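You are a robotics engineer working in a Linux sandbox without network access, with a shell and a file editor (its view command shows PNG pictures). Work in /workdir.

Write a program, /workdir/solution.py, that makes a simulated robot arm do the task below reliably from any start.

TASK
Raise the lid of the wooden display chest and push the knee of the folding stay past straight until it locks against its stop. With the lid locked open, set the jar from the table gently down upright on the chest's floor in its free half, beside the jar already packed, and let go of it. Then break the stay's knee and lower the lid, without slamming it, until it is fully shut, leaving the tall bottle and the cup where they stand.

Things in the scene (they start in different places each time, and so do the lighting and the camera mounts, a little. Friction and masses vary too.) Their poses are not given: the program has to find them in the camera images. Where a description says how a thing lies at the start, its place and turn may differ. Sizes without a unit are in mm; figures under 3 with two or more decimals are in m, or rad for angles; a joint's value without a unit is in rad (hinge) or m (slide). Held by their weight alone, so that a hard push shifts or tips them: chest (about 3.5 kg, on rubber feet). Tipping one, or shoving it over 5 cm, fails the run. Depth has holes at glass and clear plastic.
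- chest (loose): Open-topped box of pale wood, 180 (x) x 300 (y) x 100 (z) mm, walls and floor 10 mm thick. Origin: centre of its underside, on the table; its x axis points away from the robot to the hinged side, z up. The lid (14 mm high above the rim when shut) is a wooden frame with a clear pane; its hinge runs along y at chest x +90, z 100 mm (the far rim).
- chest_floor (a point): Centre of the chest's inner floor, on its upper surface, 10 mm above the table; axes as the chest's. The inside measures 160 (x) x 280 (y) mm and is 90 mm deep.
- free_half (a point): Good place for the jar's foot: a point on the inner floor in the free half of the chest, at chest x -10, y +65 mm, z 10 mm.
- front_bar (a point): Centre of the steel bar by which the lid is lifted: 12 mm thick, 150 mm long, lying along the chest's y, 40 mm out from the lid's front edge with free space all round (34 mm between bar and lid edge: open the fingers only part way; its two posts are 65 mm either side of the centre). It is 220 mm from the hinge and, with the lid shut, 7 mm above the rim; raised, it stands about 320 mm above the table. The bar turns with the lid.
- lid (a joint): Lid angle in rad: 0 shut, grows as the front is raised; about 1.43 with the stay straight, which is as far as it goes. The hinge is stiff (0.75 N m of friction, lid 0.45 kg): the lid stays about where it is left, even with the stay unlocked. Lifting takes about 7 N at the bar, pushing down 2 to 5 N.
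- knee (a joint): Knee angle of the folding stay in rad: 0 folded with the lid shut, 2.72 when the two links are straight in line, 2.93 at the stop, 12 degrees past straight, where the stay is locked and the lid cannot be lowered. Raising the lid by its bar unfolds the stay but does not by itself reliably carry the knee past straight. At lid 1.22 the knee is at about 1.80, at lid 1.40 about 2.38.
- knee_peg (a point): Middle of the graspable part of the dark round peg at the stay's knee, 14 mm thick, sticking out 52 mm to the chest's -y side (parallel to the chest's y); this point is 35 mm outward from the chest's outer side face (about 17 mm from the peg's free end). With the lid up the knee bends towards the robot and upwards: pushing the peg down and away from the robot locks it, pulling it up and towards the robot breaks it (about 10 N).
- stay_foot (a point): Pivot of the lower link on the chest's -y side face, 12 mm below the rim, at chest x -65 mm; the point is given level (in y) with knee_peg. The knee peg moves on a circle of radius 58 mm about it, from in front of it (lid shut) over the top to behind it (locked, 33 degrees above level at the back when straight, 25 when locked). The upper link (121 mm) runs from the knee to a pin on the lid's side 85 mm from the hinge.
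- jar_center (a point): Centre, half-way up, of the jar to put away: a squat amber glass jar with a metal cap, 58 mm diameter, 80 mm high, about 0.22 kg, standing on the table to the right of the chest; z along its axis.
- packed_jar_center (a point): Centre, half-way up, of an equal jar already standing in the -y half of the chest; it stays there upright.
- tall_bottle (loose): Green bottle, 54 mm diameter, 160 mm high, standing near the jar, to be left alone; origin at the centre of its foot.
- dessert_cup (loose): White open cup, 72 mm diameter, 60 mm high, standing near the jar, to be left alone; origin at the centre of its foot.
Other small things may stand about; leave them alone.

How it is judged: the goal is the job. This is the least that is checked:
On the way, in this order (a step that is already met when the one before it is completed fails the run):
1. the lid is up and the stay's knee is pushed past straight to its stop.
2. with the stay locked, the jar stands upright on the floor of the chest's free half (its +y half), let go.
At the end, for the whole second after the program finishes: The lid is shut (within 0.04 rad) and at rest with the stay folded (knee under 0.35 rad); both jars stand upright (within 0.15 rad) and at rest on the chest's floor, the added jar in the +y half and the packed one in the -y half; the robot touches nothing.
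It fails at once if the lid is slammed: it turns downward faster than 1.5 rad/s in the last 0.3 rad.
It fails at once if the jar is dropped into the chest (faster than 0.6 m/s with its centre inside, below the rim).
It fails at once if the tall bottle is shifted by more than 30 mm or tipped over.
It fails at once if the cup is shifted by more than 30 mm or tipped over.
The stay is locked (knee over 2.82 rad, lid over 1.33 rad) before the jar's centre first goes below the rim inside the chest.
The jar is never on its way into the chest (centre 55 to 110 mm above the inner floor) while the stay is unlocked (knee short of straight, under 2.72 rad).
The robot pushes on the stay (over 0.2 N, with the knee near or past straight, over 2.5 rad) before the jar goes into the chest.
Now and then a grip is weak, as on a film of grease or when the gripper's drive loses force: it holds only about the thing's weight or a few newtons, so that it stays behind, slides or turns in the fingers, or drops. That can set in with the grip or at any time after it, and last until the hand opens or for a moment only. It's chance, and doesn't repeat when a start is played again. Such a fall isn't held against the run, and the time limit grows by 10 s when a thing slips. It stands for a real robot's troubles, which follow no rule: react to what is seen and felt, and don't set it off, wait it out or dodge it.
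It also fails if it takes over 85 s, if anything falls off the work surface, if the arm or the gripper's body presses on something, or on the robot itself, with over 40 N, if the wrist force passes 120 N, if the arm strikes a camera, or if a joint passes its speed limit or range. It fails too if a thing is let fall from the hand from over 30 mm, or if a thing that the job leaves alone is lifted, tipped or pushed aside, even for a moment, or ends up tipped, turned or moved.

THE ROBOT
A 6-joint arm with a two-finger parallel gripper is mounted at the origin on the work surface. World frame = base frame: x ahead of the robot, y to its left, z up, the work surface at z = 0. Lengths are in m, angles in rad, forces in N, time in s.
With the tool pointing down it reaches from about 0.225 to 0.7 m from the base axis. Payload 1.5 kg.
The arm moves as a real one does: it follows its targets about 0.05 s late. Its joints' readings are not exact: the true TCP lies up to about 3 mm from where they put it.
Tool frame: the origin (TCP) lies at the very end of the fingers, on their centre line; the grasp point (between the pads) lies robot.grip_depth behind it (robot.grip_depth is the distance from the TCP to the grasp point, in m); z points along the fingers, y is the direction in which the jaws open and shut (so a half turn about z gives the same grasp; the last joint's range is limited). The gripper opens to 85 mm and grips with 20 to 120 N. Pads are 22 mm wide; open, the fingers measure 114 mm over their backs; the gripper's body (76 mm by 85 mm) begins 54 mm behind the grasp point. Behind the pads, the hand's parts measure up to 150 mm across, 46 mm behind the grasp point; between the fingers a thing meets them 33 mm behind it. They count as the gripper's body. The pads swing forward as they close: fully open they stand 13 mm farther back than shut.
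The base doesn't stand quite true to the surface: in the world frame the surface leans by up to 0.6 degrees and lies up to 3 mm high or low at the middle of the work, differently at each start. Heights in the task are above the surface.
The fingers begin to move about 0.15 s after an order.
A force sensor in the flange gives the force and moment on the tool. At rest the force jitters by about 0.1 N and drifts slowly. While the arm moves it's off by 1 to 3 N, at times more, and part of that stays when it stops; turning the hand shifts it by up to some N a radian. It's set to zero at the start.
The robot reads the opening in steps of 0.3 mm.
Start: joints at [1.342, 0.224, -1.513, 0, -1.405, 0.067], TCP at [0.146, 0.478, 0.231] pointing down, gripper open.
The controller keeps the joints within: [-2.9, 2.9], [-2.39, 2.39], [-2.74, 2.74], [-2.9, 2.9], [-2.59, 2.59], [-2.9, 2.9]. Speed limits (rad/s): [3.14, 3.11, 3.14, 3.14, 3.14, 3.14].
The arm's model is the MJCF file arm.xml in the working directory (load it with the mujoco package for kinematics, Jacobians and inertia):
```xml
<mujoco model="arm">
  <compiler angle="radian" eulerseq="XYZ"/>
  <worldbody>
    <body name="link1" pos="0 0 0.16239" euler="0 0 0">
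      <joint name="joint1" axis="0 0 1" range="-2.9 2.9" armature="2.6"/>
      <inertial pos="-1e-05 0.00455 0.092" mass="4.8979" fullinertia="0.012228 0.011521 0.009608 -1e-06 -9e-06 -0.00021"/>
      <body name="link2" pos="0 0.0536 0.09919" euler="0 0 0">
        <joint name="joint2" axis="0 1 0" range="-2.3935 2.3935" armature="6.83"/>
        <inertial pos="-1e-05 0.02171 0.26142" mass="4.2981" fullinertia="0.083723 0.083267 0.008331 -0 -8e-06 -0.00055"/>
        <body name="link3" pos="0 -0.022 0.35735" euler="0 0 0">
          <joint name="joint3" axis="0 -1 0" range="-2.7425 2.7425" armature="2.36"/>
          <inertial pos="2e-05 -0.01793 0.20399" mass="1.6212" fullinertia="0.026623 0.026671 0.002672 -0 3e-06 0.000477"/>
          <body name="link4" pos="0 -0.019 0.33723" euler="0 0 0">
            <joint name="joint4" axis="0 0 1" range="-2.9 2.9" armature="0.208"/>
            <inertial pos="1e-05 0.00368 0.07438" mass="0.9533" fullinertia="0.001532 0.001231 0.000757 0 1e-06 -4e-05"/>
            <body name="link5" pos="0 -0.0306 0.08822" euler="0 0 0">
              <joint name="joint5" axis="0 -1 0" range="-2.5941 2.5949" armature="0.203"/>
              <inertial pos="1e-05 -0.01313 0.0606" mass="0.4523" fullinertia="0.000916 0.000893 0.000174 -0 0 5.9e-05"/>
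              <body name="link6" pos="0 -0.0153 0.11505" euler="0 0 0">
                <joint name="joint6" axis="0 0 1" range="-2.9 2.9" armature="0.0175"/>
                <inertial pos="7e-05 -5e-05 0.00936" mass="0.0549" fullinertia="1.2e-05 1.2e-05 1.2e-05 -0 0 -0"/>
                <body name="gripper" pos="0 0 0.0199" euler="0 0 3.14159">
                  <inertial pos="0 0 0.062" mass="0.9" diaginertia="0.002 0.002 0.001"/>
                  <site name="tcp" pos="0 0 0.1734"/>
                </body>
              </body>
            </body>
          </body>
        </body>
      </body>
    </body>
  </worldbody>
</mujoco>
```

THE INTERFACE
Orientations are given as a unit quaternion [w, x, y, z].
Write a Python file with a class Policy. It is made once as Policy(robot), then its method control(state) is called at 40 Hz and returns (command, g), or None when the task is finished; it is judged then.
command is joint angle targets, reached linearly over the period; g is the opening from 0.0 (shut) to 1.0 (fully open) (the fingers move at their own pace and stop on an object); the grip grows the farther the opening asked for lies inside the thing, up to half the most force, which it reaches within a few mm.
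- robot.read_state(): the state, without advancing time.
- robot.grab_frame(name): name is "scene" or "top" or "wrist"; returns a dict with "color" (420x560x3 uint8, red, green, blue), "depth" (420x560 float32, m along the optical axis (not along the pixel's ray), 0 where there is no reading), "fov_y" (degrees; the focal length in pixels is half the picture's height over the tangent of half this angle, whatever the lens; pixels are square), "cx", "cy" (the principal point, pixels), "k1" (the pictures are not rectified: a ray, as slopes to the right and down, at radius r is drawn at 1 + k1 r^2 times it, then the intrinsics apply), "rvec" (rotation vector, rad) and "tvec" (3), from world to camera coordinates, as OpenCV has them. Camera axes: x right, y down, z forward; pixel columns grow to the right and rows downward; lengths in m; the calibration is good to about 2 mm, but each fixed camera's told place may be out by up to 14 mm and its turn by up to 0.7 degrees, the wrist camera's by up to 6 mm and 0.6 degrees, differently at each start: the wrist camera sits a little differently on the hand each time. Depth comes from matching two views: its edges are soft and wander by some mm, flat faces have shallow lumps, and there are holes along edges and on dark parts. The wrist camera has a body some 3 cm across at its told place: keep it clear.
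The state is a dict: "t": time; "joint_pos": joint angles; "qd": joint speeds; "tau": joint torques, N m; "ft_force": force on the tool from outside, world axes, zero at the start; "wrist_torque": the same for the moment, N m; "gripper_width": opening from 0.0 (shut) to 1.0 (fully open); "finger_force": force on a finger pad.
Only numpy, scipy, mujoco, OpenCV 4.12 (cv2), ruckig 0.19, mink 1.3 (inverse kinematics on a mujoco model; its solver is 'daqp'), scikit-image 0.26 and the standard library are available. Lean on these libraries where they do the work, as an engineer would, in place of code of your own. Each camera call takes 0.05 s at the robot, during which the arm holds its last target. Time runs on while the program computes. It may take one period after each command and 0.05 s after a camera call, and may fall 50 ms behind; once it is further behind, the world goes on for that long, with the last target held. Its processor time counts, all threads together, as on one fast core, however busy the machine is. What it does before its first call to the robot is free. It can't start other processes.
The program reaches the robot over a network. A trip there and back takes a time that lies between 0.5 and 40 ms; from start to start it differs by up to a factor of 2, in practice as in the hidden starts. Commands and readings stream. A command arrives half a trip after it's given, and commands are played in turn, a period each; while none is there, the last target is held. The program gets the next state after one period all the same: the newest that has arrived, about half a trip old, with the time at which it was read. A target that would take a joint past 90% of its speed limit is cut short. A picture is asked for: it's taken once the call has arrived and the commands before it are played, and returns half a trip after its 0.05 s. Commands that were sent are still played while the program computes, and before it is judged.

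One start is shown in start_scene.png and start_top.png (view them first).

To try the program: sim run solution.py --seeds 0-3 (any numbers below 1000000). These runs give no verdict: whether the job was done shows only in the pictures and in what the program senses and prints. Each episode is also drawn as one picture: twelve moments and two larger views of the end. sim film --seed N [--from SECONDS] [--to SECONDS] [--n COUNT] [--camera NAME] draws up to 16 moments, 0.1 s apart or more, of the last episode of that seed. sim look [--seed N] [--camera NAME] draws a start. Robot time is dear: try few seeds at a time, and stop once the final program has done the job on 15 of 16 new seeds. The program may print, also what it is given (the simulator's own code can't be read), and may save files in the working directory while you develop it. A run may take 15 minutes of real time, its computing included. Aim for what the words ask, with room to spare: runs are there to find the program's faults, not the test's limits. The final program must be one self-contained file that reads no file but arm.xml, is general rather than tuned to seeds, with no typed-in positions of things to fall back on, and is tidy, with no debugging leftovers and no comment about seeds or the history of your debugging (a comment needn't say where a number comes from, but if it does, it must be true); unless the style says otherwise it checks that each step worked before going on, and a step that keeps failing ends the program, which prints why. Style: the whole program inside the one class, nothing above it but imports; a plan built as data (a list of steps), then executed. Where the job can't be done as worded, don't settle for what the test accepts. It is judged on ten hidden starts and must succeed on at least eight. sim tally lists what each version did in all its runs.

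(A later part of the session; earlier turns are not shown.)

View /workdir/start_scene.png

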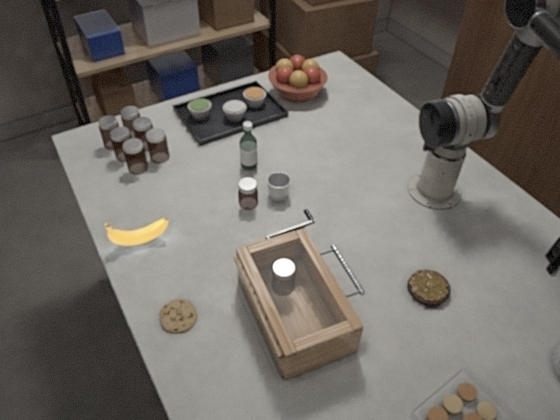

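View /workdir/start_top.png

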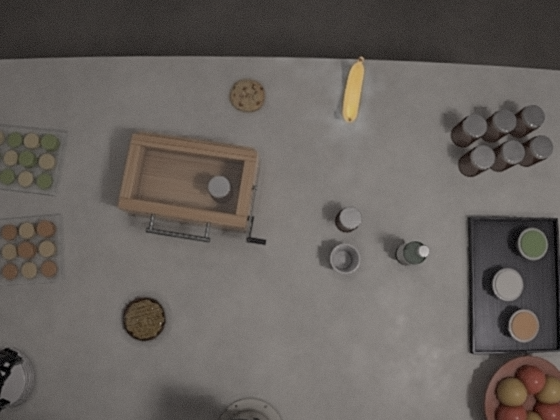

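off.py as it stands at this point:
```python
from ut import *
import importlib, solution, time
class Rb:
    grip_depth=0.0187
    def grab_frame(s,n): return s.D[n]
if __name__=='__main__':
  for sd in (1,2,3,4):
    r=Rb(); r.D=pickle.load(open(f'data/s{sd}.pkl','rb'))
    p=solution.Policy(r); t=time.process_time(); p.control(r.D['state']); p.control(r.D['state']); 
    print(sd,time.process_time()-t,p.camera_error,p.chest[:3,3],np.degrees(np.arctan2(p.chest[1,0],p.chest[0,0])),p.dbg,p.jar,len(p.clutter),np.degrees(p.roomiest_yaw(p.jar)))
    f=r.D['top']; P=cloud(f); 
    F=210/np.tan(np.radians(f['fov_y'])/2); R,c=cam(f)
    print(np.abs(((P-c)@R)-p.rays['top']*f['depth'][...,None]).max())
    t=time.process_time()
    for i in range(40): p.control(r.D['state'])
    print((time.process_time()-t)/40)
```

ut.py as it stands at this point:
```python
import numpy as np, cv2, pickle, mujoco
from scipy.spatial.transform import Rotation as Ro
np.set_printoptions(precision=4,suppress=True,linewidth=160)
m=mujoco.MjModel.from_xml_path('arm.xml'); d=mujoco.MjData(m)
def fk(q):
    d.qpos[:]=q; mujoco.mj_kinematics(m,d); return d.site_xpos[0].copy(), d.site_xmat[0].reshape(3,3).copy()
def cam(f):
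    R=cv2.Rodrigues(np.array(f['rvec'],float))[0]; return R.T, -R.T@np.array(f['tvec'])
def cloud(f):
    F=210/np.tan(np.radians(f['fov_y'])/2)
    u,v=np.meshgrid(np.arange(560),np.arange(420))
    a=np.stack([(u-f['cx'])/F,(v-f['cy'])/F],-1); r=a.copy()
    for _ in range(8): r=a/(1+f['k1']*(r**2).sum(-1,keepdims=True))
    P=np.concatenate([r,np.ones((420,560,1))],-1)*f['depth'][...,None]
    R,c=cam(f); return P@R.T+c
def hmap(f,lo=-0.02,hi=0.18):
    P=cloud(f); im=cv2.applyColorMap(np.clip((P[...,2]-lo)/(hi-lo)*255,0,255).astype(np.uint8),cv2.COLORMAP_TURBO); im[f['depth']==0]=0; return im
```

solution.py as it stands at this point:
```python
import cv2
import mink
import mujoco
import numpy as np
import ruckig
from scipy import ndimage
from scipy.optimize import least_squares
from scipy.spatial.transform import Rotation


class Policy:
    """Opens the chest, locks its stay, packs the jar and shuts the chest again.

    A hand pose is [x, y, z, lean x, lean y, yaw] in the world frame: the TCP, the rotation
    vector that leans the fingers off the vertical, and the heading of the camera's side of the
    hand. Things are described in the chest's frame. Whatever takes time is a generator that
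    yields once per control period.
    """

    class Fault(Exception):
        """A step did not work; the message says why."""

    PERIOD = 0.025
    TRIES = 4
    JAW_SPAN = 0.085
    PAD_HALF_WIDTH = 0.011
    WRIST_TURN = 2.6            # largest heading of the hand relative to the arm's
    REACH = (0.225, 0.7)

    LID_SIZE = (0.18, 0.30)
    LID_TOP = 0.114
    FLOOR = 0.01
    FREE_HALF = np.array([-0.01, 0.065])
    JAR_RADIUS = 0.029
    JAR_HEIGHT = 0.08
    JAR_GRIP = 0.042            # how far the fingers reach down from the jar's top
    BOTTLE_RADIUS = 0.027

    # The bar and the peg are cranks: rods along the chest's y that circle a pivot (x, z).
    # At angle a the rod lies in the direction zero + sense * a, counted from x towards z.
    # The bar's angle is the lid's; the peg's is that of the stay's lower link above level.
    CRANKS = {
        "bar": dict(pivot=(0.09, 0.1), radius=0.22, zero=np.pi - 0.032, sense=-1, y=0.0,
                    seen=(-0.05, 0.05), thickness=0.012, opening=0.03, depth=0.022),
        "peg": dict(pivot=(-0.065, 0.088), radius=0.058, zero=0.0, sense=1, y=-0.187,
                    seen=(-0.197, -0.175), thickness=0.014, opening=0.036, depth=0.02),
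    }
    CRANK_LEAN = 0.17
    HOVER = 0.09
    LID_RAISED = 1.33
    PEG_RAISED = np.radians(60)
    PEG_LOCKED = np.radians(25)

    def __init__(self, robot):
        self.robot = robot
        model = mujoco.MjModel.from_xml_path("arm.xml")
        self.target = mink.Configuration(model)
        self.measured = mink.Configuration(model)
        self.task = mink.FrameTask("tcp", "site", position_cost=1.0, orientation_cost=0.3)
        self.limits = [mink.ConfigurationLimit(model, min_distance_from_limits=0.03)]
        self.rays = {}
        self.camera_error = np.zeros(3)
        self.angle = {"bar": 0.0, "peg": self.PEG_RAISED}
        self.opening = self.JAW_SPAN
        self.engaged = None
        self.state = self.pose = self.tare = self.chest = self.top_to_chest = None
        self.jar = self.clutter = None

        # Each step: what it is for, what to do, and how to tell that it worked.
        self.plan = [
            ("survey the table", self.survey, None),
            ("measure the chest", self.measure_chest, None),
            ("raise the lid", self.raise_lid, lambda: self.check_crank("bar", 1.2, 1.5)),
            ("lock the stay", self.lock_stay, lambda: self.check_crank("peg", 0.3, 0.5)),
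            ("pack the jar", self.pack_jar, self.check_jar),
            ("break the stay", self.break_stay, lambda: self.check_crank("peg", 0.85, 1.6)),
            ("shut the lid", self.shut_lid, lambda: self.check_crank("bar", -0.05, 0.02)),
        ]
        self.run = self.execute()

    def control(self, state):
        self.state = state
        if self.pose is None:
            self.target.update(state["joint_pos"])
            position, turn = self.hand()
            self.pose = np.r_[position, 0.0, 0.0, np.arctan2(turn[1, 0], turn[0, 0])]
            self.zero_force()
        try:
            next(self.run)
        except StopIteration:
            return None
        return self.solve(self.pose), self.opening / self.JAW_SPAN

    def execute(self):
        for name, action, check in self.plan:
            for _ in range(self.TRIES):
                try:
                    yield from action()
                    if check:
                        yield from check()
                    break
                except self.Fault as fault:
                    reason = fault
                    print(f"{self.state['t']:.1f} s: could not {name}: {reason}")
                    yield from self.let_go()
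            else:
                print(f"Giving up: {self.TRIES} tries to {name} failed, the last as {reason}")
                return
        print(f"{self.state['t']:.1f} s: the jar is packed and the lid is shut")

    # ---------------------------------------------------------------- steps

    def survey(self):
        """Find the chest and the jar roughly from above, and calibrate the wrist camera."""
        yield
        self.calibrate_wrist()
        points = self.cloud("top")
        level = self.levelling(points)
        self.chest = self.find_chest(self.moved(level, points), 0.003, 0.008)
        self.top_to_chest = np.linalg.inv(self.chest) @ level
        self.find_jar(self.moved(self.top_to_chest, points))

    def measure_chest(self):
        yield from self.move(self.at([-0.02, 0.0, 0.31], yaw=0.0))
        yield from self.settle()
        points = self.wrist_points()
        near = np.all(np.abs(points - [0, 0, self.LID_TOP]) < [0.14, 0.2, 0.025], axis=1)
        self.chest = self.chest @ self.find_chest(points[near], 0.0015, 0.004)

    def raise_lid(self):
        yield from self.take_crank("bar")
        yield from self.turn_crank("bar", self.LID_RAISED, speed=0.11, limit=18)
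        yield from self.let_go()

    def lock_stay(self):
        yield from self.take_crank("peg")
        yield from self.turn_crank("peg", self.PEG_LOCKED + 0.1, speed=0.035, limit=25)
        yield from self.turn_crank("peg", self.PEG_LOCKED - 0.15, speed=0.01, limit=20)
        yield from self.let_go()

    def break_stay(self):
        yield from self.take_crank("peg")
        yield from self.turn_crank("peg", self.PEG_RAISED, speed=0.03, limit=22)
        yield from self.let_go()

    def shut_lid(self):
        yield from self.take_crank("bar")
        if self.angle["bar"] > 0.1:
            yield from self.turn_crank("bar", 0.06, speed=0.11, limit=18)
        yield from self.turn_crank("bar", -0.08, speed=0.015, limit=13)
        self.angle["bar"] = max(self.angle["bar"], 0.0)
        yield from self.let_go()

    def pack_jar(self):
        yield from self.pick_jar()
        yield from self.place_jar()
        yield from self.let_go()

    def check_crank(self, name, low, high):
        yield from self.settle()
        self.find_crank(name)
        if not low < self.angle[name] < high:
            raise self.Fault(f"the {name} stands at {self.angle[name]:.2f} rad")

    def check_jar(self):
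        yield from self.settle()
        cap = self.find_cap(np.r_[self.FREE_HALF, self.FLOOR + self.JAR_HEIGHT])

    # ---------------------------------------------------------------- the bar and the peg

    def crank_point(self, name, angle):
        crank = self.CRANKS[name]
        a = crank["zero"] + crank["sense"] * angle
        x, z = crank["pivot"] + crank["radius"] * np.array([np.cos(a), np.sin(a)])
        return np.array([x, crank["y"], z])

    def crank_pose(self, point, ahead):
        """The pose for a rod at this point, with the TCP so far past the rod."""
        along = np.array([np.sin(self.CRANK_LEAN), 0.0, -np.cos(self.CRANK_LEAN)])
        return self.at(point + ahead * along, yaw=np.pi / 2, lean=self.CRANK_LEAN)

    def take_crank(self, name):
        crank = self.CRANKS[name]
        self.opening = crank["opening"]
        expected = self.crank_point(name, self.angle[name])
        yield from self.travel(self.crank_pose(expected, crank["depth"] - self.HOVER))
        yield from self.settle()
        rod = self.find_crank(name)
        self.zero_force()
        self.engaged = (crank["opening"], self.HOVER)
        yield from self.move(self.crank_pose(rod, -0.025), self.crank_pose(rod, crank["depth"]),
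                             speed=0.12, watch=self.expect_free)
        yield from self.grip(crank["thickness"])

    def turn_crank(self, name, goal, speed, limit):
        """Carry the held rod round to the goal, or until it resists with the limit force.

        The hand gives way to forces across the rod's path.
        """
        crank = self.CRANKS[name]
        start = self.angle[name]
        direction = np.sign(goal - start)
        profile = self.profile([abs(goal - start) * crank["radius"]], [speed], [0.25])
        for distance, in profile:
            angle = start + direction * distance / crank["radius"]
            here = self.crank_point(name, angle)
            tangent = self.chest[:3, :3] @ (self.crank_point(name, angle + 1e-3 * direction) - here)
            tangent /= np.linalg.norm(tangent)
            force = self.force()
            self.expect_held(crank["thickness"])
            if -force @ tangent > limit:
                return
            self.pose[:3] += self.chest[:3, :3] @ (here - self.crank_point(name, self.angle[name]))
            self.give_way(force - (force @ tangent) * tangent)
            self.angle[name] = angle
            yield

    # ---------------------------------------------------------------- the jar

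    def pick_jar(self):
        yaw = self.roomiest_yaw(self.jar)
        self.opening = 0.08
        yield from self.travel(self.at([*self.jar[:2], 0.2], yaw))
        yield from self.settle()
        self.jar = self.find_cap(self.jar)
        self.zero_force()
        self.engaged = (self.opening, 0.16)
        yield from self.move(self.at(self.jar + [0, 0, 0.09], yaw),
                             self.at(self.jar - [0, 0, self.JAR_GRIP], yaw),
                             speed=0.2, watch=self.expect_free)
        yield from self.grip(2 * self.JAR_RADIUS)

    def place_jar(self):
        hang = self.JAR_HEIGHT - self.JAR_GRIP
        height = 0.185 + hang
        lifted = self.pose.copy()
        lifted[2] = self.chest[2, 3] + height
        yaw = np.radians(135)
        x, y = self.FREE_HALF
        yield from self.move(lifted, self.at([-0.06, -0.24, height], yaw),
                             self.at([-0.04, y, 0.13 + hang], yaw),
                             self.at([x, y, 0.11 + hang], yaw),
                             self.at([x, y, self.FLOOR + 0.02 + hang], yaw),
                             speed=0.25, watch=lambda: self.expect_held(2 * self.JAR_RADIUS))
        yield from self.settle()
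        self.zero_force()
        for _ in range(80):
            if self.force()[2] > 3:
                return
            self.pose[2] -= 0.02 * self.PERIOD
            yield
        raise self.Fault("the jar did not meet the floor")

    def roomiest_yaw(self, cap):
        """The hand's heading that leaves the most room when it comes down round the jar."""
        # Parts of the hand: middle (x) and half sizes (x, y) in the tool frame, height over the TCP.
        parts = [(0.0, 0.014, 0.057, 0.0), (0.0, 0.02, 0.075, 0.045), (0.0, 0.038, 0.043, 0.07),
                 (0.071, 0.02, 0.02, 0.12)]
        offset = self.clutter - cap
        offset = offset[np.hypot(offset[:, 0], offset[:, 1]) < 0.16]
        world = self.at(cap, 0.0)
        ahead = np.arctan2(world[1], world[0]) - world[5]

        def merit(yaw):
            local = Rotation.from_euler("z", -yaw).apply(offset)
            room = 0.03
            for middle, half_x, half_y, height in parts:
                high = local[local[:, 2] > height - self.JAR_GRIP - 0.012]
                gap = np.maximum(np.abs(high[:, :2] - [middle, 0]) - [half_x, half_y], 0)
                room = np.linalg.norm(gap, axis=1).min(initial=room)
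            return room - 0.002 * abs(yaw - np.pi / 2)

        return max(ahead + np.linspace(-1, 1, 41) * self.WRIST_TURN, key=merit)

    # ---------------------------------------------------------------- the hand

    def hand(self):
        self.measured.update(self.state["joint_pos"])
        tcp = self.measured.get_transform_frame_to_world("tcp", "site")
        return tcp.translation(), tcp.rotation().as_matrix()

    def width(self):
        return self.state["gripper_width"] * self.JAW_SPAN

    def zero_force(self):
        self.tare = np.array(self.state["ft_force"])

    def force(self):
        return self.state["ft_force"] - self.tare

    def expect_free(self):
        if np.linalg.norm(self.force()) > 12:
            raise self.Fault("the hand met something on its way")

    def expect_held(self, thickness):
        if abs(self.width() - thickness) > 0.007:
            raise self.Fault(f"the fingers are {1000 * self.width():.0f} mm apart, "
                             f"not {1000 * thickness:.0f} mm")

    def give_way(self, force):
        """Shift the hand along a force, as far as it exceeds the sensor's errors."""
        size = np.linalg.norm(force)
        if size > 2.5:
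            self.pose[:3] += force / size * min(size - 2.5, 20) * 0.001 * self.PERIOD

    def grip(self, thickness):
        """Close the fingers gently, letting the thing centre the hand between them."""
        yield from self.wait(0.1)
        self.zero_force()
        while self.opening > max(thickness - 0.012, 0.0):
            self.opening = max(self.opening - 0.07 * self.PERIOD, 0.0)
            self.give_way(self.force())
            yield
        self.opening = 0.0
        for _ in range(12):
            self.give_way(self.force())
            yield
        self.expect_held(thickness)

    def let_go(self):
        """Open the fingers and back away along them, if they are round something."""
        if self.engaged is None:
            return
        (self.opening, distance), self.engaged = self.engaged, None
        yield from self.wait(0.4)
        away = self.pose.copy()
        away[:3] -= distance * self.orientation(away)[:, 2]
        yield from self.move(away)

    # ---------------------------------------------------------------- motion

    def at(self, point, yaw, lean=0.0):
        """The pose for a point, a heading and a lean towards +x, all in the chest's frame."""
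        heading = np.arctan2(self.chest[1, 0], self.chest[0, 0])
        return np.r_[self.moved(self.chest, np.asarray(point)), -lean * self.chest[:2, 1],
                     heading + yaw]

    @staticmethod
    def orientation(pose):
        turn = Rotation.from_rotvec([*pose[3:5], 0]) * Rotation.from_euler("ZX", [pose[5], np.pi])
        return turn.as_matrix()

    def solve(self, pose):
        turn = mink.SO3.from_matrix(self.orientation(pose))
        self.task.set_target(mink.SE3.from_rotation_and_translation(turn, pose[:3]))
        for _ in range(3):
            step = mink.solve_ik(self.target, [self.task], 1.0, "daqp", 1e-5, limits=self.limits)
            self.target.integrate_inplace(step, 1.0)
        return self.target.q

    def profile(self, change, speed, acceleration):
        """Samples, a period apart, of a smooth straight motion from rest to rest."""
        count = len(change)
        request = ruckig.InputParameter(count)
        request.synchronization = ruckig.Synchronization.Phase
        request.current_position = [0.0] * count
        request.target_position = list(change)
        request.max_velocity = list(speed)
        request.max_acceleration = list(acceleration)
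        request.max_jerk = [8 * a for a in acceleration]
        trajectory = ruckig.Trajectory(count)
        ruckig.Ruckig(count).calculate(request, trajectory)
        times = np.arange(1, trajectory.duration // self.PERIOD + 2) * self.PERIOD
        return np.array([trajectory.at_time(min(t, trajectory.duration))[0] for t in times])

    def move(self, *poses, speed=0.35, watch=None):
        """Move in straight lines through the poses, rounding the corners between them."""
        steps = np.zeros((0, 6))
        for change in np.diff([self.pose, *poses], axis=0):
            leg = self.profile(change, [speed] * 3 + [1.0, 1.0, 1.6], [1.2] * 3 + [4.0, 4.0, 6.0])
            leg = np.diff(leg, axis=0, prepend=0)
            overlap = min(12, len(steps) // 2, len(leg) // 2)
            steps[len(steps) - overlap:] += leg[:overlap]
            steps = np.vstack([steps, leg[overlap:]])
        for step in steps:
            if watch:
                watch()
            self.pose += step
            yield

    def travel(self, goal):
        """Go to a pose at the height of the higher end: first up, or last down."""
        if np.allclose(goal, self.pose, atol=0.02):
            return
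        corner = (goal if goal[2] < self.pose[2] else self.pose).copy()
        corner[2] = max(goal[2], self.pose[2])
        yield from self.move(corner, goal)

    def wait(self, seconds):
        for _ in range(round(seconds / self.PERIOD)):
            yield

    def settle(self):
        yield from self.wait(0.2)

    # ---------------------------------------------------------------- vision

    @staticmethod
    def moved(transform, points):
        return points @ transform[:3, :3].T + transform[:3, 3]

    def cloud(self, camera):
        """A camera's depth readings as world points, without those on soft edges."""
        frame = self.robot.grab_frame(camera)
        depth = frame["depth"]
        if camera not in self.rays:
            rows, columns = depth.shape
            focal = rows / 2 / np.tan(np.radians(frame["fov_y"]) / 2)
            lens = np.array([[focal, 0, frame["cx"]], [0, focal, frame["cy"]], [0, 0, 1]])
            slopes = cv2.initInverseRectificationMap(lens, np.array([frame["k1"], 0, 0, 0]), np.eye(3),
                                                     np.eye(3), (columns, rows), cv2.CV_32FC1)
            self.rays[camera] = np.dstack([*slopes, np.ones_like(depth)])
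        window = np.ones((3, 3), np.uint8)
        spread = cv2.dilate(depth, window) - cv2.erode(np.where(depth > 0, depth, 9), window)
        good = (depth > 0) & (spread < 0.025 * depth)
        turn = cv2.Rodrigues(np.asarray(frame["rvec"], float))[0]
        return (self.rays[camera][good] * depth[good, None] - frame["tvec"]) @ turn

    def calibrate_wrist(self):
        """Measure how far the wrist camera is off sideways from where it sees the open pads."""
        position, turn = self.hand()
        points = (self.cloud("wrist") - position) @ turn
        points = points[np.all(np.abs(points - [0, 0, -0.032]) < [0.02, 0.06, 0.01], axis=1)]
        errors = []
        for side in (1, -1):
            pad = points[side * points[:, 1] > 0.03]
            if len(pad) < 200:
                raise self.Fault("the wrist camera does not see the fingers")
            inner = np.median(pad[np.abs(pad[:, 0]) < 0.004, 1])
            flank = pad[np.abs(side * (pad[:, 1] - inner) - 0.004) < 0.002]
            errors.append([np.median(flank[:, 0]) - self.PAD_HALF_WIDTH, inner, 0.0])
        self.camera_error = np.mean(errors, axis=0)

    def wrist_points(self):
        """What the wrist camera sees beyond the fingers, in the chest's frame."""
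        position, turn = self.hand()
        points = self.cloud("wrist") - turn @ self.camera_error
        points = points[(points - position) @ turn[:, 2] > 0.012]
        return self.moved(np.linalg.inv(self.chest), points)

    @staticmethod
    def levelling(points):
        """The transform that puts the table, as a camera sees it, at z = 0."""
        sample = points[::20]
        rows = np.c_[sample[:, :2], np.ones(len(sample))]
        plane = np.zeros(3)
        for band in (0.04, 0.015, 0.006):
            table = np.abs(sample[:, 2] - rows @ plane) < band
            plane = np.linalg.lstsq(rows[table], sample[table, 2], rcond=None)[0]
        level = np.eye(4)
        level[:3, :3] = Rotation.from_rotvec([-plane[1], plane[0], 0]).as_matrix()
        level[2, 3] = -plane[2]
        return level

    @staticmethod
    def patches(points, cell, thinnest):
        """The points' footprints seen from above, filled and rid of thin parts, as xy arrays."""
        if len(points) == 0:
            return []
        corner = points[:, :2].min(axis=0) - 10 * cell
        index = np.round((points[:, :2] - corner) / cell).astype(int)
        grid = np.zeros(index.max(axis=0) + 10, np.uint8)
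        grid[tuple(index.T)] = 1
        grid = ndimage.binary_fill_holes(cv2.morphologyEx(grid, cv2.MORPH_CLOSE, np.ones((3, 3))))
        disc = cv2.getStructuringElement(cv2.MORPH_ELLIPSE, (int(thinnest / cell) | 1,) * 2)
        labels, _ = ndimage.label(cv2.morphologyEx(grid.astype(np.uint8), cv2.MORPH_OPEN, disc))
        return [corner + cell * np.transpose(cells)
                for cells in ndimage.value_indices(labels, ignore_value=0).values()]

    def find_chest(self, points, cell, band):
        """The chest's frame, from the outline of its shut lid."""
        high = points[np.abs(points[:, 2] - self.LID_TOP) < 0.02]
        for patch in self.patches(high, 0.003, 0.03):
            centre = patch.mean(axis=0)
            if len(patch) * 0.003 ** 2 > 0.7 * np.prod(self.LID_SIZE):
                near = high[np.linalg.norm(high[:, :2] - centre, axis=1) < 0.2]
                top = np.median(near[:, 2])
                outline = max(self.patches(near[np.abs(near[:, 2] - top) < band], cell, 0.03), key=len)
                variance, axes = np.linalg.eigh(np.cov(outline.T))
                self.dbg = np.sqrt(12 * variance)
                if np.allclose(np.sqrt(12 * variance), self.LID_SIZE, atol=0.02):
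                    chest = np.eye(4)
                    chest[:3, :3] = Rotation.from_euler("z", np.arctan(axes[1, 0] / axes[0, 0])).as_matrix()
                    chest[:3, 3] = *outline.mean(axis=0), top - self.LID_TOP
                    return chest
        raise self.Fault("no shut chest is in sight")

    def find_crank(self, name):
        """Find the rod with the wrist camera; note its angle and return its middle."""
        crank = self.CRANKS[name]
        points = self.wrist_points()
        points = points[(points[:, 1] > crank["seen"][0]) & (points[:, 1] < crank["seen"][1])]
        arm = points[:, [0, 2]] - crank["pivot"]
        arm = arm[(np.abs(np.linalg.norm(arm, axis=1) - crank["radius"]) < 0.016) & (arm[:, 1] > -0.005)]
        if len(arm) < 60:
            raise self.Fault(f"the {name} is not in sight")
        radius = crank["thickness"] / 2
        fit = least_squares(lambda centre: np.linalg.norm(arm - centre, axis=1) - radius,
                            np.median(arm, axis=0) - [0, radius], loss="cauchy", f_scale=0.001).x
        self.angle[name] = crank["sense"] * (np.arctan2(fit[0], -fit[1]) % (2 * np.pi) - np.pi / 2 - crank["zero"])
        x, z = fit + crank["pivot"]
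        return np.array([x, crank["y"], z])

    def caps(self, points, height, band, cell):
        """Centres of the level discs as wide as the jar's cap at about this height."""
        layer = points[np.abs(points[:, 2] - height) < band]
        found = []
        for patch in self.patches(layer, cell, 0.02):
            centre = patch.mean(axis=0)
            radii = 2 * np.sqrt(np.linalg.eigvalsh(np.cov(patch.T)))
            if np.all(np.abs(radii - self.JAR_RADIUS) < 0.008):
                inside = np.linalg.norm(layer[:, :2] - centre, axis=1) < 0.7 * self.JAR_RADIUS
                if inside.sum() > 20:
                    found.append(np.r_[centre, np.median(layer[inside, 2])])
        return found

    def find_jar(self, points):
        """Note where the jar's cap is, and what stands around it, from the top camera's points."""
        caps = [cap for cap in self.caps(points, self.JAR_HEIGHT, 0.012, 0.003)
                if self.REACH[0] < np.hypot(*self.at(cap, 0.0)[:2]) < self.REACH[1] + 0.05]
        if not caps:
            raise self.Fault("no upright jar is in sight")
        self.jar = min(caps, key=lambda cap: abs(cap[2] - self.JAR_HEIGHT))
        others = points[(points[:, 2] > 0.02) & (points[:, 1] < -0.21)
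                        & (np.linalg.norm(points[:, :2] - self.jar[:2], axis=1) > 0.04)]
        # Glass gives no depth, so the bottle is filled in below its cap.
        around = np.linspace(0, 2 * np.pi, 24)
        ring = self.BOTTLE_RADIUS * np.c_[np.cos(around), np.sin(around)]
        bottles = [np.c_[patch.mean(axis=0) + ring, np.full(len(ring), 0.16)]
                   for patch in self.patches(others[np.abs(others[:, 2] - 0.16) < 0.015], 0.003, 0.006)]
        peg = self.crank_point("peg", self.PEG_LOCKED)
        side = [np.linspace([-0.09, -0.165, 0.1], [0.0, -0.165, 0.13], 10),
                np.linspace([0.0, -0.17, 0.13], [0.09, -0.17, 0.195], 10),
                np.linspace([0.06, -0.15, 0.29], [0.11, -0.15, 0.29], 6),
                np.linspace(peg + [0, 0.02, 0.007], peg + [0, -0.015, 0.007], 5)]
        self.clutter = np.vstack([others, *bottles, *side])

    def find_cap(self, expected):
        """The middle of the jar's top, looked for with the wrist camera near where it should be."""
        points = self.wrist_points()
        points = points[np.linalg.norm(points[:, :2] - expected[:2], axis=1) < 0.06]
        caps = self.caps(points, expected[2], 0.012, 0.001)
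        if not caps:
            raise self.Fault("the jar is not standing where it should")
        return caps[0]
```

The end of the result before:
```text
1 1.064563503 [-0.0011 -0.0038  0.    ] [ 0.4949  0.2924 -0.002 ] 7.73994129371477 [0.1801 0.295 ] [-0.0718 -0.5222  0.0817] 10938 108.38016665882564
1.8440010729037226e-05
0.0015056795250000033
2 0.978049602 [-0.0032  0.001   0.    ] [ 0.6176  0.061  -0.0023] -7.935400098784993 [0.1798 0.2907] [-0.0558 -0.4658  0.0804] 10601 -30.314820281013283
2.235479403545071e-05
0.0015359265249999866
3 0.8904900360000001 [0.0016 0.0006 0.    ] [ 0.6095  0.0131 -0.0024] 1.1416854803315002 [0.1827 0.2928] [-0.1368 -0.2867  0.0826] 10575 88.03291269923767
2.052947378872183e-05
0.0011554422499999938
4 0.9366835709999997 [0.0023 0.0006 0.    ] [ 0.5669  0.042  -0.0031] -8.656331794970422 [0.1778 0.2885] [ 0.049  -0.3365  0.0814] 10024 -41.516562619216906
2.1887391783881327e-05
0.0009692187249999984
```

```bash
cd /workdir; cat > /tmp/prof.py <<'E'
import sys; sys.path.insert(0,'.')
from off import *
import cProfile,pstats
r=Rb(); r.D=pickle.load(open(f'data/s1.pkl','rb'))
p=solution.Policy(r); p.control(r.D['state']); t=time.process_time(); w=time.time()
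cProfile.run("p.control(r.D['state'])",'/tmp/pr'); print(time.process_time()-t,time.time()-w)
pstats.Stats('/tmp/pr').sort_stats('tottime').print_stats(8)
E
python /tmp/prof.py; OPENBLAS_NUM_THREADS=1 python /tmp/prof.py | head -1; env | grep -i thread
```

```text
0.8010654899999998 0.27415013313293457
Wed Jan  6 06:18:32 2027    /tmp/pr

         2683 function calls (2667 primitive calls) in 0.272 seconds

   Ordered by: internal time
   List reduced from 260 to 8 due to restriction <8>

   ncalls  tottime  percall  cumtime  percall filename:lineno(function)
        2    0.136    0.068    0.136    0.068 {initInverseRectificationMap}
        2    0.047    0.023    0.187    0.094 /workdir/solution.py:402(cloud)
       71    0.013    0.000    0.013    0.000 {method 'reduce' of 'numpy.ufunc' objects}
        1    0.012    0.012    0.121    0.121 /workdir/solution.py:419(calibrate_wrist)
        5    0.011    0.002    0.011    0.002 /workdir/solution.py:398(moved)
        1    0.007    0.007    0.033    0.033 /workdir/solution.py:517(find_jar)
        4    0.007    0.002    0.007    0.002 {built-in method scipy.ndimage._nd_image.binary_erosion2}
        4    0.006    0.002    0.006    0.002 {built-in method scipy.ndimage._nd_image.binary_erosion}


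0.365145869 0.3662898540496826
```

```bash
cd /workdir; python - <<'E'
s=open('solution.py').read()
s=s.replace('''        return points @ transform[:3, :3].T + transform[:3, 3]
''','''        return np.einsum("ij,...j->...i", transform[:3, :3], points) + transform[:3, 3]
''')
s=s.replace('''        turn = cv2.Rodrigues(np.asarray(frame["rvec"], float))[0]
        return (self.rays[camera][good] * depth[good, None] - frame["tvec"]) @ turn
''','''        view = self.transform(Rotation.from_rotvec(frame["rvec"]).as_matrix(), frame["tvec"])
        return self.moved(np.linalg.inv(view), self.rays[camera][good] * depth[good, None])
''')
s=s.replace('''    @staticmethod
    def moved(''','''    @staticmethod
    def transform(turn, shift):
        return np.block([[turn, np.reshape(shift, (3, 1))], [np.eye(4)[3]]])

    @staticmethod
    def moved(''')
s=s.replace('''        position, turn = self.hand()
        points = (self.cloud("wrist") - position) @ turn
''','''        points = self.moved(np.linalg.inv(self.hand()), self.cloud("wrist"))
''')
s=s.replace('''        position, turn = self.hand()
        points = self.cloud("wrist") - turn @ self.camera_error
        points = points[(points - position) @ turn[:, 2] > 0.012]
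        return self.moved(np.linalg.inv(self.chest), points)
''','''        hand = self.hand()
        points = self.moved(np.linalg.inv(hand), self.cloud("wrist")) - self.camera_error
        return self.moved(np.linalg.inv(self.chest) @ hand, points[points[:, 2] > 0.012])
''')
s=s.replace('''        tcp = self.measured.get_transform_frame_to_world("tcp", "site")
        return tcp.translation(), tcp.rotation().as_matrix()
''','''        return self.measured.get_transform_frame_to_world("tcp", "site").as_matrix()
''')
s=s.replace('''            position, turn = self.hand()
            self.pose = np.r_[position, 0.0, 0.0, np.arctan2(turn[1, 0], turn[0, 0])]
''','''            hand = self.hand()
            self.pose = np.r_[hand[:3, 3], 0.0, 0.0, np.arctan2(hand[1, 0], hand[0, 0])]
''')
s=s.replace('''    @staticmethod
    def levelling(points):''','''    def levelling(self, points):''')
s=s.replace('''        level = np.eye(4)
        level[:3, :3] = Rotation.from_rotvec([-plane[1], plane[0], 0]).as_matrix()
        level[2, 3] = -plane[2]
        return level
''','''        turn = Rotation.from_rotvec([-plane[1], plane[0], 0])
        return self.transform(turn.as_matrix(), [0, 0, -plane[2]])
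''').replace("points[::20]","points[::80]")
s=s.replace('''                    chest = np.eye(4)
                    chest[:3, :3] = Rotation.from_euler("z", np.arctan(axes[1, 0] / axes[0, 0])).as_matrix()
                    chest[:3, 3] = *outline.mean(axis=0), top - self.LID_TOP
                    return chest
''','''                    turn = Rotation.from_euler("z", np.arctan(axes[1, 0] / axes[0, 0]))
                    return self.transform(turn.as_matrix(), [*outline.mean(axis=0), top - self.LID_TOP])
''')
s=s.replace('''        self.robot = robot
''','''        self.robot = robot
        cv2.setNumThreads(1)
''')
open('solution.py','w').write(s)
E
python /tmp/prof.py | head -1
cat > devtail.py <<'E'


import pickle as _pk, sys as _sys
_Base = Policy
class _Rb:
    def __init__(s, r, p): s.r=r; s.p=p; s.grip_depth=r.grip_depth
    def read_state(s): return s.r.read_state()
    def grab_frame(s, n):
        f=s.r.grab_frame(n); p=s.p
        s.p.frames.append(dict(name=n,t=p.state['t'],f=f,state=p.state,chest=p.chest,err=p.camera_error,angle=dict(p.angle),where=p.where(_sys._getframe(1)))); return f
class Policy(_Base):
    def __init__(s, robot):
        s.frames=[]; s.log=[]; s.last=None
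        super().__init__(_Rb(robot,s))
    def where(s,f):
        out=[]
        while f and f.f_code.co_name!='execute': out.append(f.f_code.co_name); f=f.f_back
        return '/'.join(out[::-1])
    def stack(s):
        g=s.run; out=[]
        while g is not None and hasattr(g,'gi_code'): out.append(g.gi_code.co_name); g=g.gi_yieldfrom
        return '/'.join(out[1:])
    def find_crank(s,name):
        a=s.angle[name]; r=super().find_crank(name)
        print('  %.1f %s believed %.3f seen %.3f off-circle mm'%(s.state['t'],name,a,s.angle[name]),np.round(1000*(r-s.crank_point(name,s.angle[name])),1)); return r
    def find_cap(s,e,*a,**k):
        r=super().find_cap(e,*a,**k); print('  %.1f cap'%s.state['t'],np.round(r,4),'off mm',np.round(1000*(r-e),1)); return r
    def control(s, st):
        try: r=super().control(st)
        except Exception:
            import traceback; traceback.print_exc(file=_sys.stdout); r=None
        s.log.append(dict(st=st,pose=s.pose.copy(),tare=s.tare,stack=s.stack(),angle=dict(s.angle),cmd=r,chest=s.chest))
        if r is None or st['t']>84.5 and s.last is None:
            s.last=1
            fn='data/r_%d.pkl'%int(abs(s.frames[1]['f']['tvec'][0])*1e6)
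            _pk.dump(dict(frames=s.frames,log=s.log),open(fn,'wb')); print('  saved',fn,'chest',np.round(s.chest[:3,3],3))
        return r
E
cat > go.sh <<'E'
#!/bin/bash
cd /workdir; cat solution.py devtail.py > dev.py; sim run dev.py --seeds $1 > /tmp/out.txt; cat /tmp/out.txt
awk '/^seed [0-9]+:/{s=$2; sub(":","",s)} /saved data/{system("mv " $2 " data/run" s ".pkl")}' /tmp/out.txt
E
chmod +x go.sh
cat > /tmp/reach.py <<'E'
import sys; sys.path.insert(0,'.')
from off import *
r=Rb(); r.D=pickle.load(open(f'data/s1.pkl','rb'))
for (x,y,yaw) in ((0.495,0.29,0.14),(0.62,0.06,-0.14),(0.65,0.0,0.1),(0.62,0.25,0.2),(0.48,0,0)):
    p=solution.Policy(r); p.control(r.D['state'])
    p.chest=p.transform(Ro.from_euler('z',yaw).as_matrix(),[x,y,0])
    for nm,pose in (('look',p.at([-0.02,0,0.31],0)),('bar0',p.crank_pose(p.crank_point('bar',0),.022)),('barhover',p.crank_pose(p.crank_point('bar',1.35),-.068)),('peg',p.crank_pose(p.crank_point('peg',.4),.02)),('place',p.at([-0.01,.065,.05],2.35))):
        for _ in p.move(pose): q=p.solve(p.pose)
        print(x,y,nm,q,np.linalg.norm(fk(q)[0]-pose[:3]).round(4))
E
python /tmp/reach.py
```

```text
0.462432682 0.4736330509185791
0.495 0.29 look [ 0.6037  0.3707 -1.1444 -0.     -1.6265  0.4637] 0.0
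0.495 0.29 bar0 [ 0.7738  0.1471 -1.9973 -0.1321 -0.864  -0.8578] 0.0
0.495 0.29 barhover [ 0.5994  0.4181 -0.9263 -0.0753 -1.6443 -1.1227] 0.0
0.495 0.29 peg [ 0.2767  0.2837 -1.8062 -0.0298 -0.8835 -1.4171] 0.0
0.495 0.29 place [ 0.6943  0.6337 -1.4031 -0.     -1.1047 -1.7957] 0.0
0.62 0.06 look [ 0.1594  0.5273 -0.9306 -0.     -1.6838  0.2994] 0.0
0.62 0.06 bar0 [ 0.2626  0.242  -1.8796 -0.0872 -0.8652 -1.1168] 0.0
0.62 0.06 barhover [ 0.1569  0.6032 -0.6597 -0.05   -1.7159 -1.2852] 0.0
0.62 0.06 peg [-0.1542  0.4724 -1.5479  0.003  -0.9513 -1.5866] 0.0
0.62 0.06 place [ 0.2531  0.7365 -1.2401 -0.     -1.165  -1.9569] 0.0
0.65 0.0 look [ 0.0497  0.625  -0.7878 -0.     -1.7289 -0.0503] 0.0
0.65 0.0 bar0 [ 0.0328  0.2956 -1.8011  0.0148 -0.8753 -1.6465] 0.0
0.65 0.0 barhover [ 0.0501  0.7382 -0.4433  0.0086 -1.7903 -1.6181] 0.0
0.65 0.0 peg [-0.2537  0.7154 -1.175   0.0661 -1.0924 -1.9502] 0.0
0.65 0.0 place [ 0.1525  0.7501 -1.2182 -0.     -1.1733 -2.2975] 0.0
0.62 0.25 look [ 0.4402  0.7026 -0.6693 -0.     -1.7697  0.2402] 0.0
0.62 0.25 bar0 [ 0.5163  0.3486 -1.7408 -0.0677 -0.8916 -1.2162] 0.0
0.62 0.25 barhover [ 0.4383  0.8904 -0.1939 -0.0421 -1.8917 -1.349 ] 0.0
0.62 0.25 peg [ 0.1468  0.6114 -1.3424  0.0106 -1.0181 -1.6288] 0.0
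0.62 0.25 place [ 0.5305  0.8572 -1.0417 -0.     -1.2426 -2.0195] 0.0
0.48 0 look [ 0.0725  0.0934 -1.475  -0.     -1.5731  0.0725] 0.0
0.48 0 bar0 [ 0.1106 -0.1735 -2.3023 -0.025  -0.844  -1.4452] 0.0
0.48 0 barhover [ 0.0717  0.1244 -1.2804 -0.0121 -1.5672 -1.5001] 0.0
0.48 0 peg [-0.3469  0.2538 -1.8325  0.0737 -0.8965 -1.9592] 0.0
0.48 0 place [ 0.2077  0.347  -1.8211 -0.     -0.9735 -2.1423] 0.0
```

```bash
cd /workdir; python - <<'E'
s=open('solution.py').read()
s=s.replace("self.at([-0.06, -0.24, height], yaw)","self.at([-0.06, -0.24, height], np.pi / 2)")
s=s.replace('''    def check_jar(self):
''','''    def check_jar(self):
        yield from self.move(self.at([-0.045, self.FREE_HALF[1], 0.21], np.radians(110)))
''')
open('solution.py','w').write(s)
E
./go.sh 4
```

```text
seed 4: ran (4.35 s)
  peaks (forces smoothed over 0.04 s; joint_speed as a share of its limit): {'wrist_N': 1.65, 'joint_speed': 0.35}
  printed:
    2.0 s: could not measure the chest: no shut chest is in sight
    2.3 s: could not measure the chest: no shut chest is in sight
    2.6 s: could not measure the chest: no shut chest is in sight
    3.0 s: could not measure the chest: no shut chest is in sight
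    Giving up: 4 tries to measure the chest failed, the last as no shut chest is in sight
      saved data/r_40195.pkl chest [ 0.566  0.041 -0.003]
seed 4 drawn, picture: /workdir/pics/film_5_4.png
1 run
```

```bash
cd /workdir; cat > show.py <<'E'
from ut import *
import sys
D=pickle.load(open(f'data/run{sys.argv[1]}.pkl','rb'))
for i,F in enumerate(D['frames']): print(i,F['name'],round(F['t'],1),F['where'])
idx=[int(a) for a in sys.argv[2:]]
if idx:
    t=[np.hstack([D['frames'][i]['f']['color'][...,::-1],hmap(D['frames'][i]['f'],-0.02,0.2 if cloud(D['frames'][i]['f'])[100:200,200:360,2].max()<0.25 else 0.4)]) for i in idx]
    if len(t)>2:
        if len(t)%2: t.append(t[0]*0)
        t=[np.hstack(t[i:i+2]) for i in range(0,len(t),2)]
    cv2.imwrite('/tmp/m.png',np.vstack(t))
E
python show.py 4 2
```

View /tmp/m.png

```text
0 wrist 0.0 survey/calibrate_wrist/cloud
1 top 0.0 survey/cloud
2 wrist 2.0 measure_chest/wrist_points/cloud
3 wrist 2.3 measure_chest/wrist_points/cloud
4 wrist 2.6 measure_chest/wrist_points/cloud
5 wrist 3.0 measure_chest/wrist_points/cloud
```

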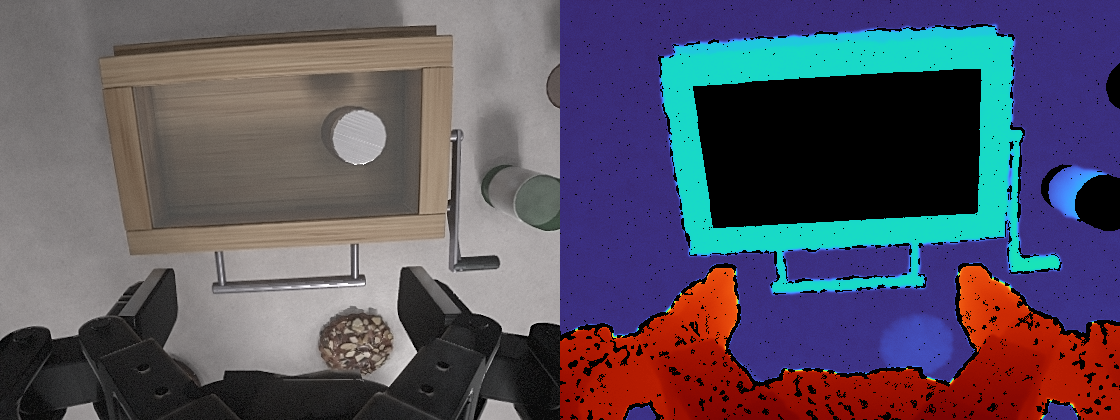

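```bash
cd /workdir; cat > /tmp/a.py <<'E'
import sys; sys.path.insert(0,'.')
from off import *
D=pickle.load(open('data/run4.pkl','rb')); F=D['frames'][2]
r=Rb(); r.D={'wrist':F['f'],'top':D['frames'][1]['f']}; p=solution.Policy(r); p.state=F['state']; p.chest=F['chest']; p.camera_error=F['err']
def plot(P,rad):
    im=np.zeros((700,900,3),np.uint8)
    P=P[(abs(P[:,0])<0.17)&(abs(P[:,1])<0.22)]; P=P[np.argsort(P[:,2])]
    c=cv2.applyColorMap(np.clip((P[:,2]-0.095)/0.03*255,0,255).astype(np.uint8)[:,None],cv2.COLORMAP_TURBO)[:,0]
    for q,k in zip(P,c): cv2.circle(im,(int(450-q[1]*2000),int(350-q[0]*2000)),rad,k.tolist(),-1)
    cv2.rectangle(im,(150,170),(750,530),(255,255,255)); return im
P=p.wrist_points()
try: p.find_chest(P[np.all(np.abs(P - [0, 0, .114]) < [0.14, 0.2, 0.025], axis=1)],0.0015,0.004)
except Exception as e: print(e, getattr(p,'dbg',0))
T=p.cloud('top'); T=p.moved(np.linalg.inv(p.chest)@p.levelling(T),T)
cv2.imwrite('/tmp/m.png',np.hstack([plot(P,1),plot(T,2)]))
print(F['state']['joint_pos'],F['state']['qd'], D['log'][-1]['cmd'],D['log'][-2]['cmd'])
E
python /tmp/a.py
```

View /tmp/m.png

```text
no shut chest is in sight [0.2024 0.2836]
[ 0.1406  0.3454 -1.184   0.0001 -1.6109  0.3096] [ 0.0005  0.0027  0.0102 -0.0012 -0.0102  0.0003] None (array([ 0.1418,  0.3495, -1.1793, -0.    , -1.6128,  0.3099]), 1.0)
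```

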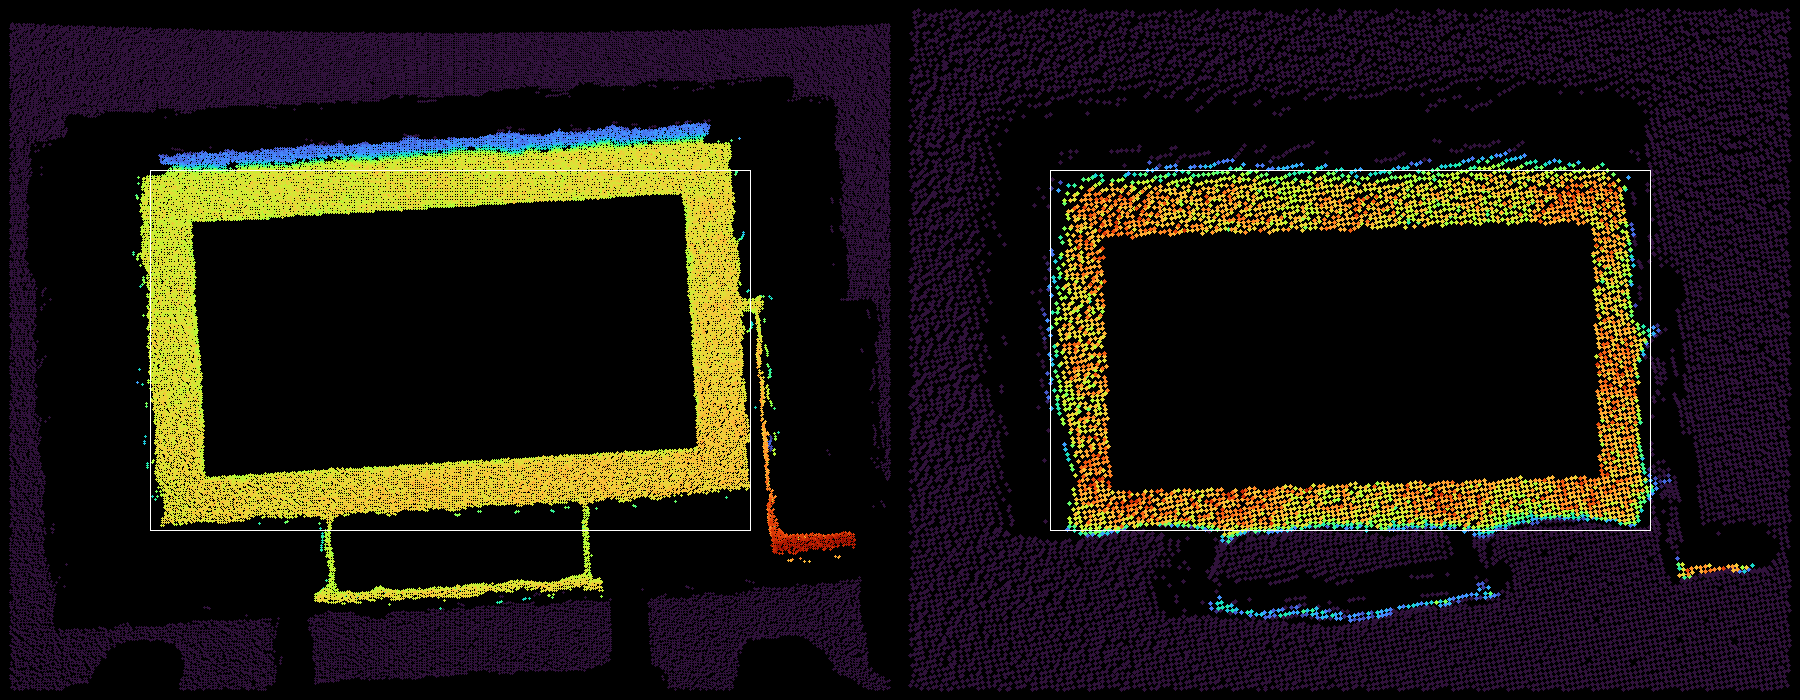

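```bash
cd /workdir; python - <<'E'
s=open('solution.py').read()
a=s.index("    @staticmethod\n    def patches"); b=s.index("    def find_crank")
s=s[:a]+'''    @staticmethod
    def patches(points, cell, thinnest, holes=False):
        """The areas that the points cover seen from above (or enclose), each as an xy array."""
        if len(points) == 0:
            return []
        corner = points[:, :2].min(axis=0) - 10 * cell
        index = np.round((points[:, :2] - corner) / cell).astype(int)
        grid = np.zeros(index.max(axis=0) + 10, np.uint8)
        grid[tuple(index.T)] = 1
        grid = cv2.morphologyEx(grid, cv2.MORPH_CLOSE, np.ones((3, 3)))
        area = ndimage.binary_fill_holes(grid).astype(np.uint8) - (grid if holes else 0)
        disc = cv2.getStructuringElement(cv2.MORPH_ELLIPSE, (int(thinnest / cell) | 1,) * 2)
        labels, _ = ndimage.label(cv2.morphologyEx(area, cv2.MORPH_OPEN, disc))
        return [corner + cell * np.transpose(cells)
                for cells in ndimage.value_indices(labels, ignore_value=0).values()]

    def find_chest(self, points, cell):
        """The chest's frame, from the hole that the pane of its shut lid leaves in the depth."""
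        high = points[np.abs(points[:, 2] - self.LID_TOP) < 0.015]
        for pane in self.patches(high, cell, 0.01, holes=True):
            variance, axes = np.linalg.eigh(np.cov(pane.T))
            self.dbg = np.sqrt(12 * variance)
            if np.allclose(np.sqrt(12 * variance), self.PANE_SIZE, atol=0.02):
                centre = pane.mean(axis=0)
                top = np.median(high[np.linalg.norm(high[:, :2] - centre, axis=1) < 0.16, 2])
                turn = Rotation.from_euler("z", np.arctan(axes[1, 0] / axes[0, 0]))
                return self.transform(turn.as_matrix(), [*centre, top - self.LID_TOP])
        raise self.Fault("no shut chest is in sight")

'''+s[b:]
s=s.replace("LID_SIZE = (0.18, 0.30)","PANE_SIZE = (0.128, 0.248)")
s=s.replace("points), 0.003, 0.008)","points), 0.003)")
s=s.replace('''        points = self.wrist_points()
        near = np.all(np.abs(points - [0, 0, self.LID_TOP]) < [0.14, 0.2, 0.025], axis=1)
        self.chest = self.chest @ self.find_chest(points[near], 0.0015, 0.004)
''','''        self.chest = self.chest @ self.find_chest(self.wrist_points(), 0.0015)
''')
s=s.replace("self.at([-0.02, 0.0, 0.31], yaw=0.0)","self.at([-0.005, 0.0, 0.31], yaw=0.0)")
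open('solution.py','w').write(s)
E
python off.py; cat > /tmp/a.py <<'E'
import sys; sys.path.insert(0,'.')
from off import *
D=pickle.load(open('data/run4.pkl','rb'))
for F in D['frames'][2:]:
  r=Rb(); r.D={'wrist':F['f'],'top':D['frames'][1]['f']}; p=solution.Policy(r); p.state=F['state']; p.chest=F['chest']; p.camera_error=F['err']
  T=p.find_chest(p.wrist_points(),0.0015); print(T[:3,3],np.degrees(T[1,0]),p.dbg)
for L in D['log'][::3]:
    print(round(L['st']['t'],3),1000*(fk(L['st']['joint_pos'])[0]-L['pose'][:3]),L['st']['ft_force'])
E
python /tmp/a.py
```

```text
1 0.4003580390000001 [-0.0011 -0.0038  0.    ] [ 0.4931  0.2944 -0.0017] 8.098404882671499 [0.1252 0.2449] [-0.0728 -0.5243  0.0814] 10880 108.02624076910406
1.8440010729037226e-05
0.0010892092749999916
2 0.40426911 [-0.0032  0.001   0.    ] [ 0.6168  0.0591 -0.0022] -7.46917351259568 [0.126  0.2448] [-0.059  -0.463   0.0803] 10565 -30.75139847412829
2.235479403545071e-05
0.0010793040000000031
3 0.39097618999999995 [0.0016 0.0006 0.    ] [ 0.6091  0.0104 -0.0021] 0.835593414736692 [0.1255 0.2451] [-0.1356 -0.2842  0.0824] 10530 88.34216472476106
2.052947378872183e-05
0.0012243100000000062
4 0.28981812100000015 [0.0023 0.0006 0.    ] [ 0.5631  0.0411 -0.0029] -7.791676583906451 [0.1258 0.2432] [ 0.048  -0.3354  0.0811] 9974 -42.326092342706524
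2.1887391783881327e-05
0.0008567987249999964
[ 0.0075  0.0026 -0.0013] 3.5020755074867065 [0.1264 0.2452]
[ 0.0075  0.0027 -0.0013] 3.372930375629439 [0.1266 0.2452]
[ 0.0075  0.0025 -0.0013] 3.2770622299412704 [0.1267 0.245 ]
[ 0.0075  0.0026 -0.0013] 3.358268368439622 [0.1267 0.245 ]
0.0 [0. 0. 0.] [0. 0. 0.]
0.217 [-0.6084  0.6654 -0.1112] [0.0017 0.1121 0.3022]
0.292 [-4.9641  5.3534 -0.8777] [-0.1432  0.03   -0.5685]
0.367 [-13.4757  14.2462  -2.3207] [-1.7582  1.5591 -0.4887]
0.442 [-21.9292  23.1231  -4.4356] [-1.4809  2.0755  0.0065]
0.517 [-28.9443  31.2232  -6.093 ] [-1.0865  2.2497 -0.5803]
0.592 [-31.857   35.9987  -6.5922] [-1.5686  2.3087 -0.3288]
0.667 [-31.8043  35.9521  -6.1112] [0.1125 0.2774 0.698 ]
0.742 [-31.2213  35.4396  -5.4569] [-0.7205  1.1489 -0.0648]
0.817 [-30.8124  35.3157  -5.0711] [0.4316 1.3828 1.4976]
0.892 [-30.5558  35.2388  -4.907 ] [ 0.8057  2.6605 -0.1485]
0.967 [-31.3144  34.1006  -6.5109] [-0.4451  1.5269 -1.4274]
1.042 [-32.5585  32.8     -7.7101] [-0.7005  2.3826 -0.7627]
1.117 [-32.6274  32.8703  -5.7398] [0.1527 2.8337 0.2222]
1.192 [-32.4318  33.1316  -4.6264] [-1.2867  3.2927 -0.4606]
1.267 [-32.4205  33.2174  -4.4597] [-0.0892  2.4356 -0.2899]
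1.342 [-32.4478  33.2917  -4.402 ] [1.2236 2.7551 0.011 ]
1.417 [-32.365   33.3072  -4.2244] [ 1.7214  2.419  -0.4153]
1.492 [-30.4134  31.3114  -3.6404] [ 1.1892  3.3006 -3.0988]
1.567 [-24.0567  24.7194  -2.3506] [0.932  2.1413 0.2367]
1.642 [-15.279   15.6782  -1.1246] [1.1776 2.0149 0.71  ]
1.717 [-6.8379  6.7919 -0.297 ] [1.0919 1.5681 0.0043]
1.792 [-1.081   0.6359  0.1734] [ 2.2774  3.0794 -0.128 ]
1.867 [-0.1829 -0.625   0.2069] [ 0.9384  4.2596 -0.5225]
1.942 [-0.6528 -0.7038  0.2455] [ 0.2333  3.5572 -0.0107]
2.017 [-0.8982 -0.7237  0.2257] [ 0.2813  3.7794 -0.1613]
2.167 [-0.4355 -0.6697  0.9763] [0.2199 3.929  0.3338]
2.242 [-0.2284 -0.6396  0.6533] [ 0.1908  4.0107 -0.0133]
2.317 [-0.1452 -0.6182  0.2632] [-0.1366  4.1047  0.0769]
2.475 [-0.0254 -0.6096  0.0207] [0.0099 3.9144 0.1805]
2.55 [ 0.0061 -0.6157  0.0211] [0.2999 3.877  0.015 ]
2.625 [ 0.0319 -0.6024  0.0058] [ 0.1105  3.7159 -0.0591]
2.783 [ 0.0304 -0.5355 -0.0016] [0.1835 3.6387 0.1677]
2.858 [ 0.0155 -0.2027  0.0041] [0.1251 3.602  0.1974]
2.933 [-0.0052 -0.0149  0.0106] [0.1469 3.9391 0.3169]
```

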